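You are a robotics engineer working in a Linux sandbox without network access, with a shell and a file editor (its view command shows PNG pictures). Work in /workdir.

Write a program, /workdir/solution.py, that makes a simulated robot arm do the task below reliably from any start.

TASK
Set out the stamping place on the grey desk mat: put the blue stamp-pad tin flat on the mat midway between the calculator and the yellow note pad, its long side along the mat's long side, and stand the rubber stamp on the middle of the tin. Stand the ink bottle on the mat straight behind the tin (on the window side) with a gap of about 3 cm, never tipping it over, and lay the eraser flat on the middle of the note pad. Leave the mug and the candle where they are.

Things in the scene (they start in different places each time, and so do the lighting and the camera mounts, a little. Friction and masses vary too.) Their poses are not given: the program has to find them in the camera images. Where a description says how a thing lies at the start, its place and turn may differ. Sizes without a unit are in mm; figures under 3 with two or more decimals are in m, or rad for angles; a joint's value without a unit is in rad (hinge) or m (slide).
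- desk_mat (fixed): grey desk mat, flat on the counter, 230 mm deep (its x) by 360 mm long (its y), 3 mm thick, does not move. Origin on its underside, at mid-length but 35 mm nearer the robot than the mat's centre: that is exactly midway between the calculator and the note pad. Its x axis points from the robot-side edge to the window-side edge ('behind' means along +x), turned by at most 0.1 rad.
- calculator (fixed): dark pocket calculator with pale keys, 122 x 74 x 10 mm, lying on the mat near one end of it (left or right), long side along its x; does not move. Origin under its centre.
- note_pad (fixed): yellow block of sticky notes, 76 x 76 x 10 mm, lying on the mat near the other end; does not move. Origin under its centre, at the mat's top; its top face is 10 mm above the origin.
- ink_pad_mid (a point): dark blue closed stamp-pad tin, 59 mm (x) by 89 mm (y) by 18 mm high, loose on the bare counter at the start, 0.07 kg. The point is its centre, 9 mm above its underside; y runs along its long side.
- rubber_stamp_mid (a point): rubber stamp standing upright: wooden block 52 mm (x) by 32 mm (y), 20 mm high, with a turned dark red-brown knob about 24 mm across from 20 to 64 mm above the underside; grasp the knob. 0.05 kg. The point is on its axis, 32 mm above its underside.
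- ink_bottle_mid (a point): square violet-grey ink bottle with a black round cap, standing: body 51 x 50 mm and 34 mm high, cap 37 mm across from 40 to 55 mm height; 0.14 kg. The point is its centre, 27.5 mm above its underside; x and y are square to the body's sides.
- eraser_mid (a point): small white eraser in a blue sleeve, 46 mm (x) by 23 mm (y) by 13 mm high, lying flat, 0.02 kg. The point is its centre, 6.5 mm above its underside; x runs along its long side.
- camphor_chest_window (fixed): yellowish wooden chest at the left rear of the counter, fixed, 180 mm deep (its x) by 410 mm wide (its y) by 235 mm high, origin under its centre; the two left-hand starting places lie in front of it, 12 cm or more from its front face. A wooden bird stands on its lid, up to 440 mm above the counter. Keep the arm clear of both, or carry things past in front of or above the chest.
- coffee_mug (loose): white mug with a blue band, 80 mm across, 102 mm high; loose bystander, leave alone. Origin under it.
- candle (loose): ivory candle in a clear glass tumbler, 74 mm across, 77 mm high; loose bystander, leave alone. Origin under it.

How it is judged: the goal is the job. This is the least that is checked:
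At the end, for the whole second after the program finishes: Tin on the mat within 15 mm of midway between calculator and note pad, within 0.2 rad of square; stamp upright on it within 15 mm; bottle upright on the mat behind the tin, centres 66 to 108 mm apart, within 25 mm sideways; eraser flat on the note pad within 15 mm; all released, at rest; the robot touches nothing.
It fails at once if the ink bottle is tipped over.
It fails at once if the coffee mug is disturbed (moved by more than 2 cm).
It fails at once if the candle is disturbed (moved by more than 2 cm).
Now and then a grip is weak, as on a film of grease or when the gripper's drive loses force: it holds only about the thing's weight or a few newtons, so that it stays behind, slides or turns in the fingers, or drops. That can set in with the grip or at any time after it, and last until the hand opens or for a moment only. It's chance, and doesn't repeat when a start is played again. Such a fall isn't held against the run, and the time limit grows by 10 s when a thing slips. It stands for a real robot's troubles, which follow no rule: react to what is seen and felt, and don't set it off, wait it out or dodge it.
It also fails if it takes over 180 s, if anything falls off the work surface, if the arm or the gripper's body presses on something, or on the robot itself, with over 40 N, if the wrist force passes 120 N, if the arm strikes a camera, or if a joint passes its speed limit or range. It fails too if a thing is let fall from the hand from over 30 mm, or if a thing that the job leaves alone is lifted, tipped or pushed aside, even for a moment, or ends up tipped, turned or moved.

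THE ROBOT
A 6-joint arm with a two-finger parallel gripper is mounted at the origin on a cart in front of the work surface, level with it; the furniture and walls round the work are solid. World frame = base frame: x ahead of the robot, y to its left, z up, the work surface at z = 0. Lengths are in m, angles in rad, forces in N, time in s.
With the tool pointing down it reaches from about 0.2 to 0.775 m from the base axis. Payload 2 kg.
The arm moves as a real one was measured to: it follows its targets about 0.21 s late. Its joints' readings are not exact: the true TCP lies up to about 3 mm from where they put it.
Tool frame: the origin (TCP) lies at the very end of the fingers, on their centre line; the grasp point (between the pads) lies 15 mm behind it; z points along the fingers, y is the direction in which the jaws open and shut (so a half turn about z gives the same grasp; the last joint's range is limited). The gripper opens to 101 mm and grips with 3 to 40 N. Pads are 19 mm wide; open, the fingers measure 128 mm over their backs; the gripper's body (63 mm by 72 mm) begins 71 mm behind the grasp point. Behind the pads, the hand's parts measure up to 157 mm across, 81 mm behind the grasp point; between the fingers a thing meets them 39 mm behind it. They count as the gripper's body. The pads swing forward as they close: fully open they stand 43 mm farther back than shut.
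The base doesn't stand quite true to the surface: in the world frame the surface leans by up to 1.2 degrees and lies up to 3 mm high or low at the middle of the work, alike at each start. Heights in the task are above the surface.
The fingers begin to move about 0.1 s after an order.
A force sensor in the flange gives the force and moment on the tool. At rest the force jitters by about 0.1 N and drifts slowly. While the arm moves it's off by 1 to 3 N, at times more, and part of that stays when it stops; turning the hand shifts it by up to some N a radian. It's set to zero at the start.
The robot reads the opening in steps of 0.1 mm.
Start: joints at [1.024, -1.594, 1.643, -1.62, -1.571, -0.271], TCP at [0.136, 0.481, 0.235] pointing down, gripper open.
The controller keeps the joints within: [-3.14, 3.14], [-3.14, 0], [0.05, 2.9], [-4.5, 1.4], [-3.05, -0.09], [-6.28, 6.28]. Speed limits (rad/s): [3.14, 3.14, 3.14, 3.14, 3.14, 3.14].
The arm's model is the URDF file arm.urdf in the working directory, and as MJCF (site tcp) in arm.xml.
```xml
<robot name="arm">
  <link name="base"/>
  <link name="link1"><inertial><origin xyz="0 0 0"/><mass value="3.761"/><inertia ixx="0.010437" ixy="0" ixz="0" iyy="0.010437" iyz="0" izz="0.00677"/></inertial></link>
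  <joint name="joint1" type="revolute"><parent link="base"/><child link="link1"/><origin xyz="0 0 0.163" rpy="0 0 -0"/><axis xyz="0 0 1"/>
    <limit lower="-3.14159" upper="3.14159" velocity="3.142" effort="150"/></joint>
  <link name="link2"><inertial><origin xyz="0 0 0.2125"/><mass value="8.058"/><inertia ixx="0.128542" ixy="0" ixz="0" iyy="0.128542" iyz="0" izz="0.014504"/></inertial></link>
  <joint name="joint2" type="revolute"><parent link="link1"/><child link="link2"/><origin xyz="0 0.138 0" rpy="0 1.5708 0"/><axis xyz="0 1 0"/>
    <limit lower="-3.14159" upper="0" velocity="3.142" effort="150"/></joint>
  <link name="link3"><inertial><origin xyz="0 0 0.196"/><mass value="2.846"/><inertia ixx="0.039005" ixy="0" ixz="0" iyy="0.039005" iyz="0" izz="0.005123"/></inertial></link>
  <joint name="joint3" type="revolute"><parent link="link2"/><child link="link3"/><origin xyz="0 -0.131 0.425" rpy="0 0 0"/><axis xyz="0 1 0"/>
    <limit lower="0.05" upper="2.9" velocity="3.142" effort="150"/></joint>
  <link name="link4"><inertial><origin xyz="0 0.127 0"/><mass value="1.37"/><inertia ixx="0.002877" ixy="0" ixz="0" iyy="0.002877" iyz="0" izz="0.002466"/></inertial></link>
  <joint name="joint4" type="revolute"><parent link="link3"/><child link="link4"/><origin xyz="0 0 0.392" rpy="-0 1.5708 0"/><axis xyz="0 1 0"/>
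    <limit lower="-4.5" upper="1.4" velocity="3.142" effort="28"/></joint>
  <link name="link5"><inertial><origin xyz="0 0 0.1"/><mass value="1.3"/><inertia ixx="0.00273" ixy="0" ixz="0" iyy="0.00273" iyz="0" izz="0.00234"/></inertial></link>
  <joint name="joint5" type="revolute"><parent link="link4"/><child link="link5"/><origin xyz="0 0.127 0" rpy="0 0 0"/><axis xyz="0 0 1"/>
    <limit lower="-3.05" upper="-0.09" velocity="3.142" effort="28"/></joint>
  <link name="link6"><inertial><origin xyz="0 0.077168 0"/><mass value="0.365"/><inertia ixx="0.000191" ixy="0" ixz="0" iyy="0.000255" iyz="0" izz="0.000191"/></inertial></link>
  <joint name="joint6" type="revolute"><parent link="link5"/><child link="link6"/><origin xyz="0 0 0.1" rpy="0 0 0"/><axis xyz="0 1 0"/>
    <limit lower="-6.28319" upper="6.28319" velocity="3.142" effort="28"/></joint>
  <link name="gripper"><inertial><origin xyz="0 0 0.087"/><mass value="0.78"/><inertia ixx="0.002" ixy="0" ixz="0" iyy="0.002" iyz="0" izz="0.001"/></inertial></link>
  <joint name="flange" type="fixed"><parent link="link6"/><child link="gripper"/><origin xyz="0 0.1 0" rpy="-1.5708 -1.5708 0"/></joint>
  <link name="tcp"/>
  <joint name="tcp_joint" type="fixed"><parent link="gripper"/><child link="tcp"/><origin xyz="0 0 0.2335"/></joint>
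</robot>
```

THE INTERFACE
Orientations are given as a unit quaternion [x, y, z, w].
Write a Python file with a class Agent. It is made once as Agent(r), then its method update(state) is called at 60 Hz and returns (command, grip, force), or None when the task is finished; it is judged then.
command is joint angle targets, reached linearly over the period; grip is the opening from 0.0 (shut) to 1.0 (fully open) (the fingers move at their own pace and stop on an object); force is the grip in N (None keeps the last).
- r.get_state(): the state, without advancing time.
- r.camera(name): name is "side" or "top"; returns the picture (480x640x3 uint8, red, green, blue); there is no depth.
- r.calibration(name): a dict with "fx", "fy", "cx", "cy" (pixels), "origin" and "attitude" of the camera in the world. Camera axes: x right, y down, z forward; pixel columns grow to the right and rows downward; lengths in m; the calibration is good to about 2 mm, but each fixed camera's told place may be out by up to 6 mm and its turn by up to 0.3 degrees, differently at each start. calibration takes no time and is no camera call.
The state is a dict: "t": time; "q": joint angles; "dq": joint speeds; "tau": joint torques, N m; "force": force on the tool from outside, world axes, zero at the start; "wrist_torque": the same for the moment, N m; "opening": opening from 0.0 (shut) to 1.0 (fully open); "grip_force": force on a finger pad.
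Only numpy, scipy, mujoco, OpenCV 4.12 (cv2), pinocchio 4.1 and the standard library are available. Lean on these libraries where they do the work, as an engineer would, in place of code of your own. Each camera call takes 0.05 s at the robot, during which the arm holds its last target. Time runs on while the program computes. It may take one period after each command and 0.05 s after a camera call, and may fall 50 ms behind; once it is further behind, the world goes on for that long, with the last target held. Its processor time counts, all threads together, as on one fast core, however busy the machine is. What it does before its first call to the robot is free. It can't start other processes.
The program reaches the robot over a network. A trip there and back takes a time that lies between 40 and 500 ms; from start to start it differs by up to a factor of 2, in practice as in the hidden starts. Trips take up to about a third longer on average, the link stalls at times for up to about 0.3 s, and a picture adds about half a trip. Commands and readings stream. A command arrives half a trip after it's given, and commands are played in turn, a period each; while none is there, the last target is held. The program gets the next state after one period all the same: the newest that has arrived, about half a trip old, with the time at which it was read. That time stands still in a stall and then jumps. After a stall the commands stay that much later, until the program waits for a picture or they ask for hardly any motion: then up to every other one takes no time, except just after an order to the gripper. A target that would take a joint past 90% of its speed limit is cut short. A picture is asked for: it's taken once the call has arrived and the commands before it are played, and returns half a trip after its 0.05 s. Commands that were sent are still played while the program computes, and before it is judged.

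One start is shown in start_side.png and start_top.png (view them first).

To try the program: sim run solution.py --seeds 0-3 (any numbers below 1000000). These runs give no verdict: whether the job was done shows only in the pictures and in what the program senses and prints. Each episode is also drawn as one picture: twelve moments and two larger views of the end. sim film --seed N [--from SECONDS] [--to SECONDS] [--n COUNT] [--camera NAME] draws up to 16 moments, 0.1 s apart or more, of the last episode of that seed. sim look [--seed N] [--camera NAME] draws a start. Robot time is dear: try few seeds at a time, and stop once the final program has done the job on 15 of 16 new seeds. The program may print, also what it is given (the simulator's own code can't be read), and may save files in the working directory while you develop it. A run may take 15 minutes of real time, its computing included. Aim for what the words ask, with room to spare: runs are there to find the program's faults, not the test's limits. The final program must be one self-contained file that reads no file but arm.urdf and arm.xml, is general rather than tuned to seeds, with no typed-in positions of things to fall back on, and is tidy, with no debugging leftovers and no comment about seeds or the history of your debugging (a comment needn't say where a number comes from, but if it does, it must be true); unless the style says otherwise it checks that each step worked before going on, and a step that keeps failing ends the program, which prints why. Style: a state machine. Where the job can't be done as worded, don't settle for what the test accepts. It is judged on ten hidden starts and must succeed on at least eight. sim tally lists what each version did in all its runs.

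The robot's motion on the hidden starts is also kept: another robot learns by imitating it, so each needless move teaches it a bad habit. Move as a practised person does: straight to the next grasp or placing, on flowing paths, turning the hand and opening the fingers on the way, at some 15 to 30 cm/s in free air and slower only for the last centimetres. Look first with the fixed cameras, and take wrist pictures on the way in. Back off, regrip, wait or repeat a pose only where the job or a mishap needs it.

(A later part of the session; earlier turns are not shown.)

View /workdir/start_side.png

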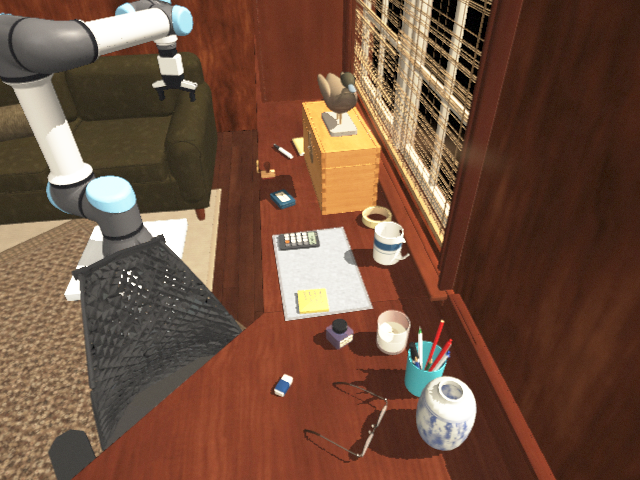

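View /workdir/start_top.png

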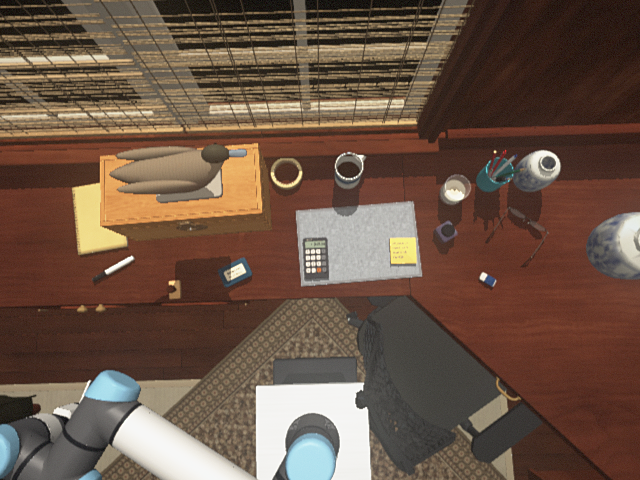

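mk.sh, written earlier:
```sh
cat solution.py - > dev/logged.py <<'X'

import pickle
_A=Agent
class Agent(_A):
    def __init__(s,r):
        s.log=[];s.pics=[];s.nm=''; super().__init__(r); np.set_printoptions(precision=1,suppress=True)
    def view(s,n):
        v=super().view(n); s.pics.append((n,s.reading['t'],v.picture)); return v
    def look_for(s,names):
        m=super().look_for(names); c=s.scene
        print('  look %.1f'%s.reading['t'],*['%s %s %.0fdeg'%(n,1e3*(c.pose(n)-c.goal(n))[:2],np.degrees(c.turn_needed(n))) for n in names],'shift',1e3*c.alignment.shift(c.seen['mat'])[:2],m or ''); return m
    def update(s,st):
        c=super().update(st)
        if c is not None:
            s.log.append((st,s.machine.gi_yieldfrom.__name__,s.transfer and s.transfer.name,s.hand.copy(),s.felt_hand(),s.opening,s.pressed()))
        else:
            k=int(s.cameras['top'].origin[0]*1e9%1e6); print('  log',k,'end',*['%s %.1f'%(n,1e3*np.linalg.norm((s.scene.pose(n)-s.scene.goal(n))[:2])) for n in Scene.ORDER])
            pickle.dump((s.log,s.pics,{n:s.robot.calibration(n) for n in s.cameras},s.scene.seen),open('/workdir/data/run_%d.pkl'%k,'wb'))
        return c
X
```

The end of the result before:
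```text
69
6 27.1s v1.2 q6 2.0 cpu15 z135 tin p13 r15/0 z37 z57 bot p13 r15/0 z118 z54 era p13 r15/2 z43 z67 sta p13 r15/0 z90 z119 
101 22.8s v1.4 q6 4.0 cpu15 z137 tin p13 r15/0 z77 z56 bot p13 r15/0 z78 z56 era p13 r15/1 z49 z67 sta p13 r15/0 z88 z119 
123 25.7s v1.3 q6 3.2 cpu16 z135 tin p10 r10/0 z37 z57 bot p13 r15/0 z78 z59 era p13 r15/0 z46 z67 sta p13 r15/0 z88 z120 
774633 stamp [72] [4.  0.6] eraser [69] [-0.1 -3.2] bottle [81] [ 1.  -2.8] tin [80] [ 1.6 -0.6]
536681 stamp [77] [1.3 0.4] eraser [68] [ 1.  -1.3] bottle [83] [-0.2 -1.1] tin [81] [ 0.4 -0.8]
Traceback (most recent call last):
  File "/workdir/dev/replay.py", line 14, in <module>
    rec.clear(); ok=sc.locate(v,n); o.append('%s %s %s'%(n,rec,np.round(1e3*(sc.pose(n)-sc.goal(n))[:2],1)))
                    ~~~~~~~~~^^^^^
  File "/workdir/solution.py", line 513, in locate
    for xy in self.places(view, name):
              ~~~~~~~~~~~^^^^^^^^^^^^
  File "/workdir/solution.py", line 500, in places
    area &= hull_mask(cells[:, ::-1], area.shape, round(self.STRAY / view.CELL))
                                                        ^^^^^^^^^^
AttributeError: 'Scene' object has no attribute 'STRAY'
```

```bash
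cd /workdir; PYTHONPATH=dev python - <<'E'
from edlib import *
e=Ed()
if 'STRAY =' not in e.s: e.rep('''    BOTTLE_GAP = 0.030
''','''    BOTTLE_GAP = 0.030
    STRAY = 0.14                # how far from its track a lost thing is looked for
''')
e.save()
E
python dev/replay.py 899156; sh dev/mk.sh; sim run dev/logged.py --seeds 2-7
```

```text
899156 stamp [-228, 87] [ -77.8 -343.9] eraser [67] [-0.1  1.6] bottle [79] [ 2.3 -2.5] tin [69] [2.1 0.7]
seed 2: ran (31.87 s, 0.41 s of it while the program computed)
  peaks (forces smoothed over 0.04 s; joint_speed as a share of its limit): {'wrist_N': 11.05, 'joint_speed': 0.39}
  printed:
      look 11.0 tin [2.2 0.8] -1deg shift [-6.2 -0.8] 
      look 17.7 bottle [ 0.5 -2. ] -3deg shift [-6.1 -0.7] 
      look 24.7 eraser [-0.   1.8] 0deg shift [-6.2 -0.7] 
      look 30.0 stamp [0.4 0.6] 0deg eraser [-0.   1.8] 0deg bottle [ 0.4 -2.3] -3deg tin [2.2 1.1] -1deg shift [-6.3 -0.9] 
    Done: tin, bottle, eraser and stamp were all seen in place.
      log 899156 end tin 2.5 bottle 2.4 eraser 1.8 stamp 0.7
seed 3: ran (29.31 s, 0.39 s of it while the program computed)
  peaks (forces smoothed over 0.04 s; joint_speed as a share of its limit): {'wrist_N': 11.49, 'joint_speed': 0.5}
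  printed:
      look 10.3 tin [ 1.3 -1.8] -1deg shift [-1.9  4.7] 
      look 16.4 bottle [-0.2  0.9] 1deg shift [-1.7  4.6] 
      look 22.5 eraser [-0.4 -0.6] 0deg shift [-1.6  5.1] 
      look 27.5 stamp [-0.7 -0.7] 0deg eraser [-0.4 -0.6] 0deg bottle [-0.6  0.9] 2deg tin [ 1.7 -1.8] -0deg shift [-1.5  5.4] 
    Done: tin, bottle, eraser and stamp were all seen in place.
      log 133440 end tin 2.4 bottle 1.0 eraser 0.7 stamp 1.0
seed 4: ran (32.62 s, 0.52 s of it while the program computed)
  peaks (forces smoothed over 0.04 s; joint_speed as a share of its limit): {'wrist_N': 9.7, 'joint_speed': 0.49}
  printed:
      look 12.9 tin [ 0.2 -5.3] -0deg shift [ 4.6 -3.6] 
      look 19.9 bottle [-3.9 -1.8] 0deg shift [ 5.2 -1.1] 
      look 25.8 eraser [ 1.7 -0.6] 0deg shift [ 5.2 -0.9] 
      look 31.0 stamp [-1.4 -1.6] 0deg eraser [ 1.7 -0.8] 0deg bottle [-3.8 -1.7] 0deg tin [ 0.1 -5.3] -1deg shift [ 5.1 -0.3] 
    Done: tin, bottle, eraser and stamp were all seen in place.
      log 716051 end tin 5.3 bottle 4.2 eraser 1.9 stamp 2.1
seed 5: ran (30.81 s, 0.52 s of it while the program computed)
  peaks (forces smoothed over 0.04 s; joint_speed as a share of its limit): {'wrist_N': 8.4, 'joint_speed': 0.29}
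  printed:
      look 11.4 tin [0.5 0. ] -0deg shift [-0.1 -1.5] 
      look 17.6 bottle [-0.9 -0.1] -1deg shift [ 0.3 -1.7] 
      look 23.9 eraser [ 1.9 -1.5] 0deg shift [ 0.3 -0.1] 
      look 29.1 stamp [-2.  -0.1] 0deg eraser [ 1.9 -1.6] 0deg bottle [-1.3  0.1] -1deg tin [ 0.9 -0.2] -0deg shift [ 0.3 -0.3] 
    Done: tin, bottle, eraser and stamp were all seen in place.
      log 229443 end tin 0.9 bottle 1.3 eraser 2.5 stamp 2.0
seed 6: ran (33.47 s, 0.89 s of it while the program computed)
  peaks (forces smoothed over 0.04 s; joint_speed as a share of its limit): {'wrist_N': 8.99, 'joint_speed': 0.38}
  printed:
      look 12.2 tin [ 2.  -1.9] -0deg shift [-1.9  3. ] 
      look 19.8 bottle [-1.  -1.5] -1deg shift [-1.8  2.8] 
      look 26.0 eraser [-0.6 -1.7] 0deg shift [-1.6  4. ] 
      look 31.5 stamp [ 0.1 -0.6] 0deg eraser [-0.6 -1.7] 0deg bottle [-0.9 -1.6] -1deg tin [ 1.8 -1.8] -1deg shift [-1.5  4.2] 
    Done: tin, bottle, eraser and stamp were all seen in place.
      log 12074 end tin 2.6 bottle 1.9 eraser 1.8 stamp 0.6
seed 7: ran (31.42 s, 0.47 s of it while the program computed)
  peaks (forces smoothed over 0.04 s; joint_speed as a share of its limit): {'wrist_N': 10.16, 'joint_speed': 0.33}
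  printed:
      look 11.4 tin [ 1.1 -0.5] -0deg shift [-3.6  0.7] 
      look 18.8 bottle [-1.3  1.3] -3deg shift [-3.2 -0.5] 
      look 24.8 eraser [ 0.8 -2.3] 0deg shift [-3.5 -0.6] 
      look 29.7 stamp [-0.2 -0.8] 0deg eraser [ 1.1 -2.3] 0deg bottle [-1.7  1.3] -3deg tin [ 1.5 -0.4] -1deg shift [-3.6 -0.7] 
    Done: tin, bottle, eraser and stamp were all seen in place.
      log 846457 end tin 1.6 bottle 2.1 eraser 2.5 stamp 0.8
seed 2 drawn, picture: /workdir/pics/film_23_2.png
seed 3 drawn, picture: /workdir/pics/film_23_3.png
seed 4 drawn, picture: /workdir/pics/film_23_4.png
seed 5 drawn, picture: /workdir/pics/film_23_5.png
seed 6 drawn, picture: /workdir/pics/film_23_6.png
seed 7 drawn, picture: /workdir/pics/film_23_7.png
6 run
```

```bash
cd /workdir; cat > dev/mkdrop.sh <<'E'
sh dev/mk.sh; cat dev/logged.py - > dev/droptest.py <<'X'

_B=Agent
class Agent(_B):
    """Test only: loses each thing once, at a random share of its way."""
    def __init__(s,r):
        super().__init__(r); g=np.random.default_rng(int(s.cameras['top'].origin[0]*1e9%1e6))
        s.when={n:f for n,f in zip(Scene.ORDER,g.permutation([0.0,g.uniform(.2,.5),g.uniform(.5,.75),g.uniform(.7,.95)]))}; s.left=0
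    def update(s,st):
        c=super().update(st)
        if c is None: return c
        t=s.transfer
        if s.log[-1][1]=='carry' and t.name in s.when:
            f=np.linalg.norm((s.hand-t.pick)[:2])/np.linalg.norm((t.place(s.scene)-t.pick)[:2])
            if f>=s.when[t.name]: print('  TEST DROP',t.name,'%.2f at %.1f'%(f,st['t'])); s.left=16 if s.when.pop(t.name) else 28
        if s.left>0:
            s.left-=1; return c[0],(t.hold.width+.004)/.101,c[2]
        return c
X
E
sh dev/mkdrop.sh; sim run dev/droptest.py --seeds 10-12
```

```text
seed 10: ran (9.7 s, 0.35 s of it while the program computed)
  peaks (forces smoothed over 0.04 s; joint_speed as a share of its limit): {'wrist_N': 90.71, 'joint_speed': 0.33}
  printed:
      TEST DROP tin 0.78 at 7.1
    7.8 s: the tin slipped; looking again.
    Stopped in INSPECT: the hand met something while drawing back.
      log 852930 end tin 15.9 bottle 375.4 eraser 365.1 stamp 272.2
seed 11: ran (37.99 s, 1.28 s of it while the program computed)
  peaks (forces smoothed over 0.04 s; joint_speed as a share of its limit): {'wrist_N': 10.04, 'joint_speed': 0.41}
  printed:
      TEST DROP tin 0.49 at 5.0
    5.8 s: the tin slipped; looking again.
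      look 7.2 stamp [ -80.2 -483.4] 0deg eraser [-57.6 653.6] 0deg bottle [ -60.9 -256.9] 16deg tin [-79.6 136.4] 3deg shift [7.3 1.8] 
      look 15.1 tin [ 1.2 -0.4] 0deg shift [7.3 2. ] 
      TEST DROP bottle 0.00 at 15.7
    16.6 s: the bottle slipped; looking again.
      look 18.4 stamp [-161.  -346.7] 0deg eraser [-57.8 653.6] 0deg bottle [ -62.3 -257. ] 15deg tin [ 1.2 -0.5] 0deg shift [7.3 2. ] 
      look 27.9 bottle [-0.3 -0.3] -1deg shift [7.2 2.1] 
      TEST DROP eraser 0.84 at 30.7
    31.3 s: the eraser slipped; looking again.
      look 33.2 stamp [-160.9 -346.6] 0deg eraser [ -6.3 114.4] 0deg bottle [-0.2 -0.2] -1deg tin [ 1.2 -0.5] 0deg shift [7.2 2.1] ['tin']
      look 34.5 stamp [-160.9 -346.7] 0deg eraser [ -5.8 114.3] 0deg bottle [-0.3 -0.3] -1deg tin [ 1.2 -0.5] 0deg shift [7.2 2.1] ['tin']
      look 35.9 stamp [-160.9 -346.6] 0deg eraser [ -6.2 114.3] 0deg bottle [-0.3 -0.3] -1deg tin [ 1.2 -0.5] 0deg shift [7.2 2.1] ['tin']
    Stopped in INSPECT: the tin is nowhere to be seen right way up.
      log 57455 end tin 1.3 bottle 0.4 eraser 114.4 stamp 382.2
seed 12: ran (72.84 s, 1.92 s of it while the program computed)
  peaks (forces smoothed over 0.04 s; joint_speed as a share of its limit): {'wrist_N': 11.41, 'joint_speed': 0.51}
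  printed:
      TEST DROP tin 0.45 at 7.0
    7.8 s: the tin slipped; looking again.
      look 9.1 stamp [ -2.6 492.7] 0deg eraser [-60.9 322.2] 0deg bottle [ -42.2 -313.7] 11deg tin [ -49.4 -182.6] -4deg shift [-1.3 -4.2] 
      look 17.3 tin [0.4 3.2] -2deg shift [-1.4 -4.2] 
      TEST DROP bottle 0.00 at 17.8
    18.6 s: the bottle slipped; looking again.
      look 20.2 stamp [-52.4 306.9] 0deg eraser [-60.9 322.2] 0deg bottle [ -43.8 -317.1] 11deg tin [0.4 3.3] -2deg shift [-1.4 -4.2] 
    23.8 s: the bottle slipped; looking again.
      look 25.4 stamp [-52.4 306.8] 0deg eraser [-60.9 322.2] 0deg bottle [ -45.3 -317. ] 11deg tin [0.4 3.3] -2deg shift [-1.4 -4.2] 
      look 34.5 bottle [-1.2 -0.2] 3deg shift [-0.9 -3.7] 
      TEST DROP eraser 0.87 at 36.6
    37.4 s: the eraser slipped; looking again.
      look 39.4 stamp [-52.5 307. ] 0deg eraser [-24.7  86.9] 0deg bottle [-1.1  0.1] -2deg tin [0.4 3.2] -2deg shift [-0.9 -3.7] 
      look 47.3 eraser [0.7 0.1] 0deg shift [-1.1 -4. ] 
      TEST DROP stamp 0.51 at 48.8
    49.6 s: the stamp slipped; looking again.
      look 51.0 stamp [-63.1 207.6] 0deg eraser [0.9 0. ] 0deg bottle [-1.3 -0.1] 0deg tin [0.3 3.2] -2deg shift [-1.1 -4. ] 
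    55.2 s: no firm grip on the stamp; looking again.
      look 56.5 stamp [-63.1 207.5] 0deg eraser [ 0.8 -0. ] 0deg bottle [-1.1  0. ] -2deg tin [0.3 3.2] -2deg shift [-1.1 -4. ] 
    59.8 s: no firm grip on the stamp; looking again.
      look 61.1 stamp [-63.1 207.6] 0deg eraser [0.8 0. ] 0deg bottle [-1.3 -0.1] -0deg tin [0.3 3.2] -2deg shift [-1.1 -4. ] 
    64.5 s: no firm grip on the stamp; looking again.
      look 65.8 stamp [-63.1 207.5] 0deg eraser [ 0.8 -0. ] 0deg bottle [-1.3 -0.1] -1deg tin [0.4 3.2] -2deg shift [-1.1 -4. ] 
    69.2 s: no firm grip on the stamp; looking again.
      look 70.5 stamp [-63.  207.4] 0deg eraser [ 0.8 -0. ] 0deg bottle [-1.3 -0.1] 1deg tin [0.3 3.2] -2deg shift [-1.1 -4. ] 
    Stopped in CHOOSE: the stamp is not in place after 5 attempts.
      log 828425 end tin 3.2 bottle 1.3 eraser 0.8 stamp 216.8
seed 10 drawn, picture: /workdir/pics/film_26_10.png
seed 11 drawn, picture: /workdir/pics/film_26_11.png
seed 12 drawn, picture: /workdir/pics/film_26_12.png
3 run
```

```bash
cd /workdir; python dev/lg.py 852930 7.0 9.5 2; echo; python dev/lg.py 828425 22.6 24.2 3;echo;  python dev/lg.py 828425 53.6 55.4 6
python - <<'E'
import pickle,cv2,numpy as np
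T=[]
for k,i in ((57455,-1),(57455,-3),(828425,-1),(828425,-7)):
    p=pickle.load(open(f'data/run_{k}.pkl','rb'))[1][i][2]; T.append(cv2.resize(p[180:320,220:440,::-1],None,fx=4,fy=4,interpolation=cv2.INTER_CUBIC))
cv2.imwrite('pics/a.png',np.vstack([np.hstack(T[:2]),np.hstack(T[2:])]))
E
sim film --seed 12 --from 49 --to 50.5 --n 12 --camera side; sim tally | tail -3
```

View /workdir/pics/a.png

```text
7.03 carry tin [ 526.7 -206.5   37.3] [ -58.1 -134.9   -0.1] op 59.2 gf 16.5 pr -0.8 [ 0.3 -0.3 -1.2]
7.06 carry tin [ 530.5 -198.    37.3] [ -58.1 -135.    -0.1] op 59.2 gf 16.5 pr -0.7 [ 1.  -1.  -1.2]
7.11 carry tin [ 534.2 -189.5   37.3] [ -56.2 -130.8   -0. ] op 59.2 gf 16.5 pr -1.0 [-0.4 -0.7 -1.7]
7.11 carry tin [ 537.9 -180.9   37.3] [ -59.9 -139.4   -0. ] op 59.2 gf 16.5 pr -0.8 [-0.4 -0.7 -1.7]
7.14 carry tin [ 541.6 -172.5   37.3] [ -59.9 -139.3   -0.1] op 59.2 gf 16.5 pr -0.8 [ 0.6 -1.7 -1.7]
7.20 carry tin [ 545.1 -164.5   37.3] [ -56.8 -132.4   -0. ] op 59.2 gf 16.5 pr -0.4 [-0.1 -0.9 -1.5]
7.24 carry tin [ 548.2 -157.3   37.3] [ -55.3 -128.9   -0. ] op 59.2 gf 16.5 pr -0.0 [-0.6 -1.1 -1. ]
7.26 carry tin [ 550.8 -151.4   37.3] [ -56.  -130.6   -0. ] op 59.2 gf 16.5 pr 0.0 [ 0.2 -2.3 -1. ]
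7.30 carry tin [ 552.8 -146.8   37.3] [ -53.4 -124.5    0. ] op 59.2 gf 16.5 pr -0.1 [-0.6 -1.6 -1.1]
7.33 carry tin [ 554.3 -143.4   36.9] [ -51.1 -119.4    0.3] op 59.2 gf 16.5 pr 0.9 [-0.4 -0.9  0. ]
7.38 carry tin [ 555.4 -140.9   36.1] [ -47.5 -111.3    1.2] op 59.2 gf 16.5 pr -0.3 [-0.6 -0.6 -1.2]
7.41 carry tin [ 556.3 -139.    34.4] [ -44.7 -104.7    2.9] op 59.2 gf 16.5 pr 0.5 [-1.  -0.4 -0.3]
7.43 carry tin [ 556.8 -137.6   32. ] [-42.5 -99.6   5.3] op 59.2 gf 16.5 pr -0.7 [-0.8 -1.3 -1.7]
7.45 carry tin [ 557.2 -136.9   28.7] [-41.  -96.2   8.6] op 59.2 gf 16.5 pr -0.2 [-0.5  0.6 -1.2]
7.51 carry tin [ 557.2 -136.7   24.9] [-34.5 -81.4  12.4] op 62.4 gf 0.0 pr 1.6 [-0.5 -0.5  0.7]
7.53 carry tin [ 557.1 -137.1   20.8] [-31.5 -74.7  16.5] op 62.9 gf 0.0 pr 1.9 [-0.7 -0.4  1.2]
7.57 carry tin [ 556.8 -137.7   17. ] [-27.6 -65.6  20.3] op 63.0 gf 0.0 pr 0.6 [-0.9 -0.5  0. ]
7.61 carry tin [ 556.6 -138.2   13.6] [-22.8 -54.6  23.7] op 63.0 gf 0.0 pr 0.6 [-0.5 -0.2  0.2]
7.62 carry tin [ 556.4 -138.6   10.6] [-21.7 -52.1  26.7] op 63.0 gf 0.0 pr 0.5 [-0.4 -0.9  0.3]
7.64 carry tin [ 556.3 -138.9    7.9] [-19.  -45.8  29.4] op 63.0 gf 0.0 pr 0.5 [-0.1 -0.9  0.4]
7.70 carry tin [ 556.2 -139.     5.6] [-13.4 -32.8  31.7] op 63.0 gf 0.0 pr 0.5 [ 0.3 -0.6  0.4]
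7.73 carry tin [ 556.2 -139.1    3.6] [-10.6 -26.4  33.7] op 63.0 gf 0.0 pr 1.0 [ 0.2 -0.2  1.1]
7.77 carry tin [ 556.2 -139.1    1.8] [ -8.3 -20.7  35.3] op 59.9 gf 0.0 pr -0.2 [-0.1 -0.3 -0.1]
7.80 carry tin [ 556.2 -139.1    0.2] [ -6.2 -15.9  36.3] op 55.9 gf 0.0 pr -0.2 [ 0.1  0.3 -0.1]
7.83 recover tin [ 556.2 -139.1   16.2] [ -4.9 -12.7  19.7] op 52.6 gf 0.0 pr 0.5 [-0.4  0.2  0.6]
7.87 recover tin [ 556.2 -139.1   32.2] [-3.1 -8.5  2.1] op 47.3 gf 0.0 pr 0.4 [-0.  -0.8  0.5]
7.90 inspect tin [ 556.2 -139.1   36.6] [-2.  -5.8 -4.1] op 43.2 gf 0.0 pr -0.1 [-0.3 -0.1 -0. ]
7.93 inspect tin [ 556.2 -139.1   37. ] [-1.3 -3.8 -7. ] op 38.9 gf 0.0 pr 0.5 [-0.1 -0.4  0.7]
7.97 inspect tin [ 556.2 -139.1   38.3] [ -0.7  -2.4 -10.9] op 34.7 gf 0.0 pr 0.4 [-0.3 -1.1  0.7]
7.99 inspect tin [ 556.2 -139.1   40.9] [ -0.4  -1.7 -15.6] op 31.4 gf 0.0 pr 0.1 [ 0.1 -1.3  0.5]
8.03 inspect tin [ 556.2 -139.1   44.9] [ -0.2  -1.  -22.6] op 27.3 gf 0.0 pr -0.5 [-0.  -1.  -0.3]
8.07 inspect tin [ 556.2 -139.1   50.3] [ -0.   -0.5 -31.7] op 21.9 gf 0.0 pr -0.2 [-0.3 -0.9  0.1]

22.62 grip bottle [ 566.  -422.2   29. ] [ 0.  -0.  12.8] op 62.0 gf 0.0 pr -0.6 [-0.9 -0.4  0. ]
22.68 grip bottle [ 566.  -422.2   29. ] [-0.   0.   8.5] op 62.0 gf 0.0 pr -0.6 [-0.7  0.2  0. ]
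22.73 grip bottle [ 566.  -422.2   29. ] [-0.   0.   5.7] op 62.0 gf 0.0 pr -0.7 [-0.9 -0.5 -0.1]
22.77 grip bottle [ 566.  -422.2   29. ] [-0.  0.  4.] op 62.0 gf 0.0 pr -0.2 [-1.4  0.   0.4]
22.83 grip bottle [ 566.  -422.2   29. ] [-0.   0.1  2.4] op 62.0 gf 0.0 pr -0.4 [-0.6 -0.2  0.3]
22.87 grip bottle [ 566.  -422.2   29. ] [-0.   0.1  1.7] op 62.0 gf 0.0 pr -0.4 [-0.4  0.   0.3]
22.92 grip bottle [ 566.  -422.2   29. ] [-0.   0.   1.1] op 62.0 gf 0.0 pr -0.1 [-0.9 -0.3  0.5]
22.97 grip bottle [ 566.  -422.2   29. ] [-0.   0.   0.7] op 60.8 gf 0.0 pr -0.3 [-0.9 -0.6  0.3]
23.02 grip bottle [ 566.  -422.2   29. ] [-0.   0.   0.4] op 53.8 gf 0.0 pr -0.1 [-1.  -0.5  0.6]
23.07 grip bottle [ 566.  -422.2   29. ] [-0.   0.   0.3] op 48.5 gf 0.0 pr -0.2 [-1.2 -0.4  0.4]
23.13 grip bottle [ 566.  -422.2   29. ] [-0.   0.   0.1] op 40.0 gf 0.8 pr 0.7 [-1.5 -0.6  1.3]
23.18 carry bottle [ 566.  -422.2   29.2] [ 0.1 -0.1  0.1] op 35.9 gf 22.9 pr 5.1 [-2.8  1.7  5.9]
23.21 carry bottle [ 566.  -422.2   30.2] [ 0.2 -0.1 -0.7] op 35.9 gf 23.6 pr 2.9 [-1.4  0.3  3.9]
23.26 carry bottle [ 566.  -422.2   33.5] [ 0.2 -0.1 -4. ] op 35.9 gf 23.6 pr 2.8 [-1.2  0.1  4.1]
23.32 carry bottle [ 566.  -422.2   40.1] [  0.2  -0.1 -10.6] op 35.9 gf 23.6 pr 2.8 [-1.4  0.3  4.4]
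23.37 carry bottle [ 566.  -422.2   49.4] [  0.2  -0.2 -19.9] op 35.9 gf 23.5 pr 0.9 [-0.4 -0.3  2.9]
23.40 carry bottle [ 566.1 -422.    60.2] [  0.1  -0.3 -30.9] op 36.5 gf 9.8 pr -1.0 [-0.4 -0.7  0.7]
23.48 carry bottle [ 566.2 -420.9   70.3] [ -0.1  -1.4 -41.2] op 36.8 gf 5.2 pr -1.0 [-0.  -0.5  0.4]
23.53 carry bottle [ 566.7 -417.5   76.6] [ -0.6  -4.7 -47.5] op 36.8 gf 5.0 pr -1.0 [-0.3 -0.7  0.2]
23.57 carry bottle [ 567.5 -411.6   79.6] [ -1.5 -10.6 -50.3] op 36.8 gf 5.0 pr -1.1 [-0.3 -0.4 -0.3]
23.63 carry bottle [ 568.6 -403.4   80.8] [ -2.7 -18.6 -50.6] op 36.8 gf 4.9 pr -2.2 [-0.3 -0.3 -1.6]
23.68 carry bottle [ 570.1 -392.9   80.6] [ -4.2 -29.1 -48.1] op 36.8 gf 4.7 pr -2.1 [-0.2 -0.5 -1.8]
23.71 carry bottle [ 571.9 -379.9   79.4] [ -6.  -42.1 -45. ] op 36.8 gf 4.2 pr -1.7 [ 0.2 -0.4 -1.7]
23.77 carry bottle [ 574.  -364.8   78.2] [ -8.  -57.1 -36.5] op 36.5 gf 4.8 pr -1.7 [-0.1  0.2 -2. ]
23.80 carry bottle [ 576.1 -349.2   77.9] [-10.1 -72.7 -32.6] op 36.3 gf 4.7 pr -0.7 [-1.1 -0.4 -1.3]
23.84 inspect bottle [ 577.5 -339.2   78.1] [-11.4 -82.5 -26.4] op 30.7 gf 0.0 pr 0.4 [-0.8 -0.3 -0.1]
23.92 inspect bottle [ 577.5 -339.2   79. ] [-10.9 -80.4 -16.1] op 15.7 gf 0.0 pr 1.5 [-0.6 -0.9  1.2]
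23.98 inspect bottle [ 577.5 -339.2   82.4] [-10.3 -76.5 -12.9] op 3.9 gf 0.0 pr 0.7 [-1.  -1.   0.7]
24.01 inspect bottle [ 577.5 -339.2   88.9] [ -9.8 -73.  -16.7] op 0.3 gf 0.0 pr 0.6 [-0.8 -2.   0.7]
24.05 inspect bottle [ 577.5 -339.2   98.2] [ -9.  -67.5 -23.4] op 0.0 gf 0.0 pr 0.3 [-0.3 -1.   0.5]
24.13 inspect bottle [ 577.3 -339.2  108.8] [ -6.6 -52.  -31.6] op -0.0 gf 0.0 pr 0.2 [-1.6 -0.5  0.5]
24.16 inspect bottle [ 576.1 -339.2  118.1] [ -4.6 -46.3 -40.7] op -0.0 gf 0.0 pr 0.3 [-2.1 -1.2  0.7]

53.68 reach stamp [462.3 108.3  35.6] [ 0.3 -0.3 32.7] op 48.0 gf 0.0 pr 0.0 [-1.  -0.9  0.7]
53.80 reach stamp [462.3 108.3  35.6] [ 0.2 -0.1 19.4] op 48.0 gf 0.0 pr -0.2 [ 0.2 -0.9  0.4]
53.90 grip stamp [462.3 108.3  35.6] [ 0.1 -0.  10.6] op 48.0 gf 0.0 pr -0.7 [-0.6 -0.6 -0.1]
53.99 grip stamp [462.3 108.3  35.6] [-0.  -0.   5.2] op 48.0 gf 0.0 pr -0.8 [-0.7 -1.  -0.2]
54.08 grip stamp [462.3 108.3  35.6] [-0.  -0.   2.4] op 48.0 gf 0.0 pr -0.2 [-0.2 -0.5  0.5]
54.18 grip stamp [462.3 108.3  35.6] [-0.  -0.   0.9] op 48.0 gf 0.0 pr -0.2 [-0.5 -0.2  0.4]
54.28 grip stamp [462.3 108.3  35.6] [-0.  -0.   0.4] op 38.7 gf 0.0 pr -0.0 [-0.3 -0.2  0.6]
54.40 grip stamp [462.3 108.3  35.6] [-0.  -0.   0.1] op 23.9 gf 0.0 pr -0.2 [-0.5 -0.9  0.4]
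54.50 grip stamp [462.3 108.3  35.6] [-0.  -0.   0.1] op 11.1 gf 0.0 pr 0.2 [-0.6 -0.6  0.8]
54.59 grip stamp [462.3 108.3  35.6] [0. 0. 0.] op 0.4 gf 0.1 pr 0.3 [-0.3 -0.4  0.9]
54.70 grip stamp [462.3 108.3  35.6] [0.1 0.  0. ] op 0.0 gf 0.1 pr 0.2 [-0.4 -0.2  0.8]
54.80 grip stamp [462.3 108.3  35.6] [0. 0. 0.] op 0.0 gf 0.1 pr 0.0 [-0.2 -0.2  0.7]
54.90 grip stamp [462.3 108.3  35.6] [0.1 0.  0. ] op 0.0 gf 0.1 pr 0.0 [-0.3 -0.5  0.7]
55.00 grip stamp [462.3 108.3  35.6] [0.1 0.  0. ] op 0.0 gf 0.1 pr 0.3 [-0.7 -0.8  1. ]
55.10 grip stamp [462.3 108.3  35.6] [0.1 0.  0. ] op 0.0 gf 0.1 pr 0.4 [-0.4 -0.7  1. ]
55.20 inspect stamp [462.3 108.3  36. ] [ 0.1  0.  -0.4] op 0.0 gf 0.1 pr -0.1 [-0.3 -0.6  0.6]
55.28 inspect stamp [462.3 108.3  42. ] [ 0.1  0.  -6.3] op 0.0 gf 0.1 pr 0.1 [-0.6 -0.4  0.9]
55.39 inspect stamp [462.3 108.3  59.7] [  0.1   0.  -24. ] op 0.0 gf 0.1 pr -0.0 [-0.3 -0.4  0.7]
picture: /workdir/pics/part_0_12.png
version 5, dev/logged.py: 6 runs, on seeds 2-7; peak wrist force 12 N, highest fall 0 mm, largest shift of a thing to be left alone 0 mm
version 6, dev/droptest.py: 3 runs, on seeds 10-12; peak wrist force 91 N, highest fall 58 mm, largest shift of a thing to be left alone 0 mm
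The program as it stands hasn't run.
```

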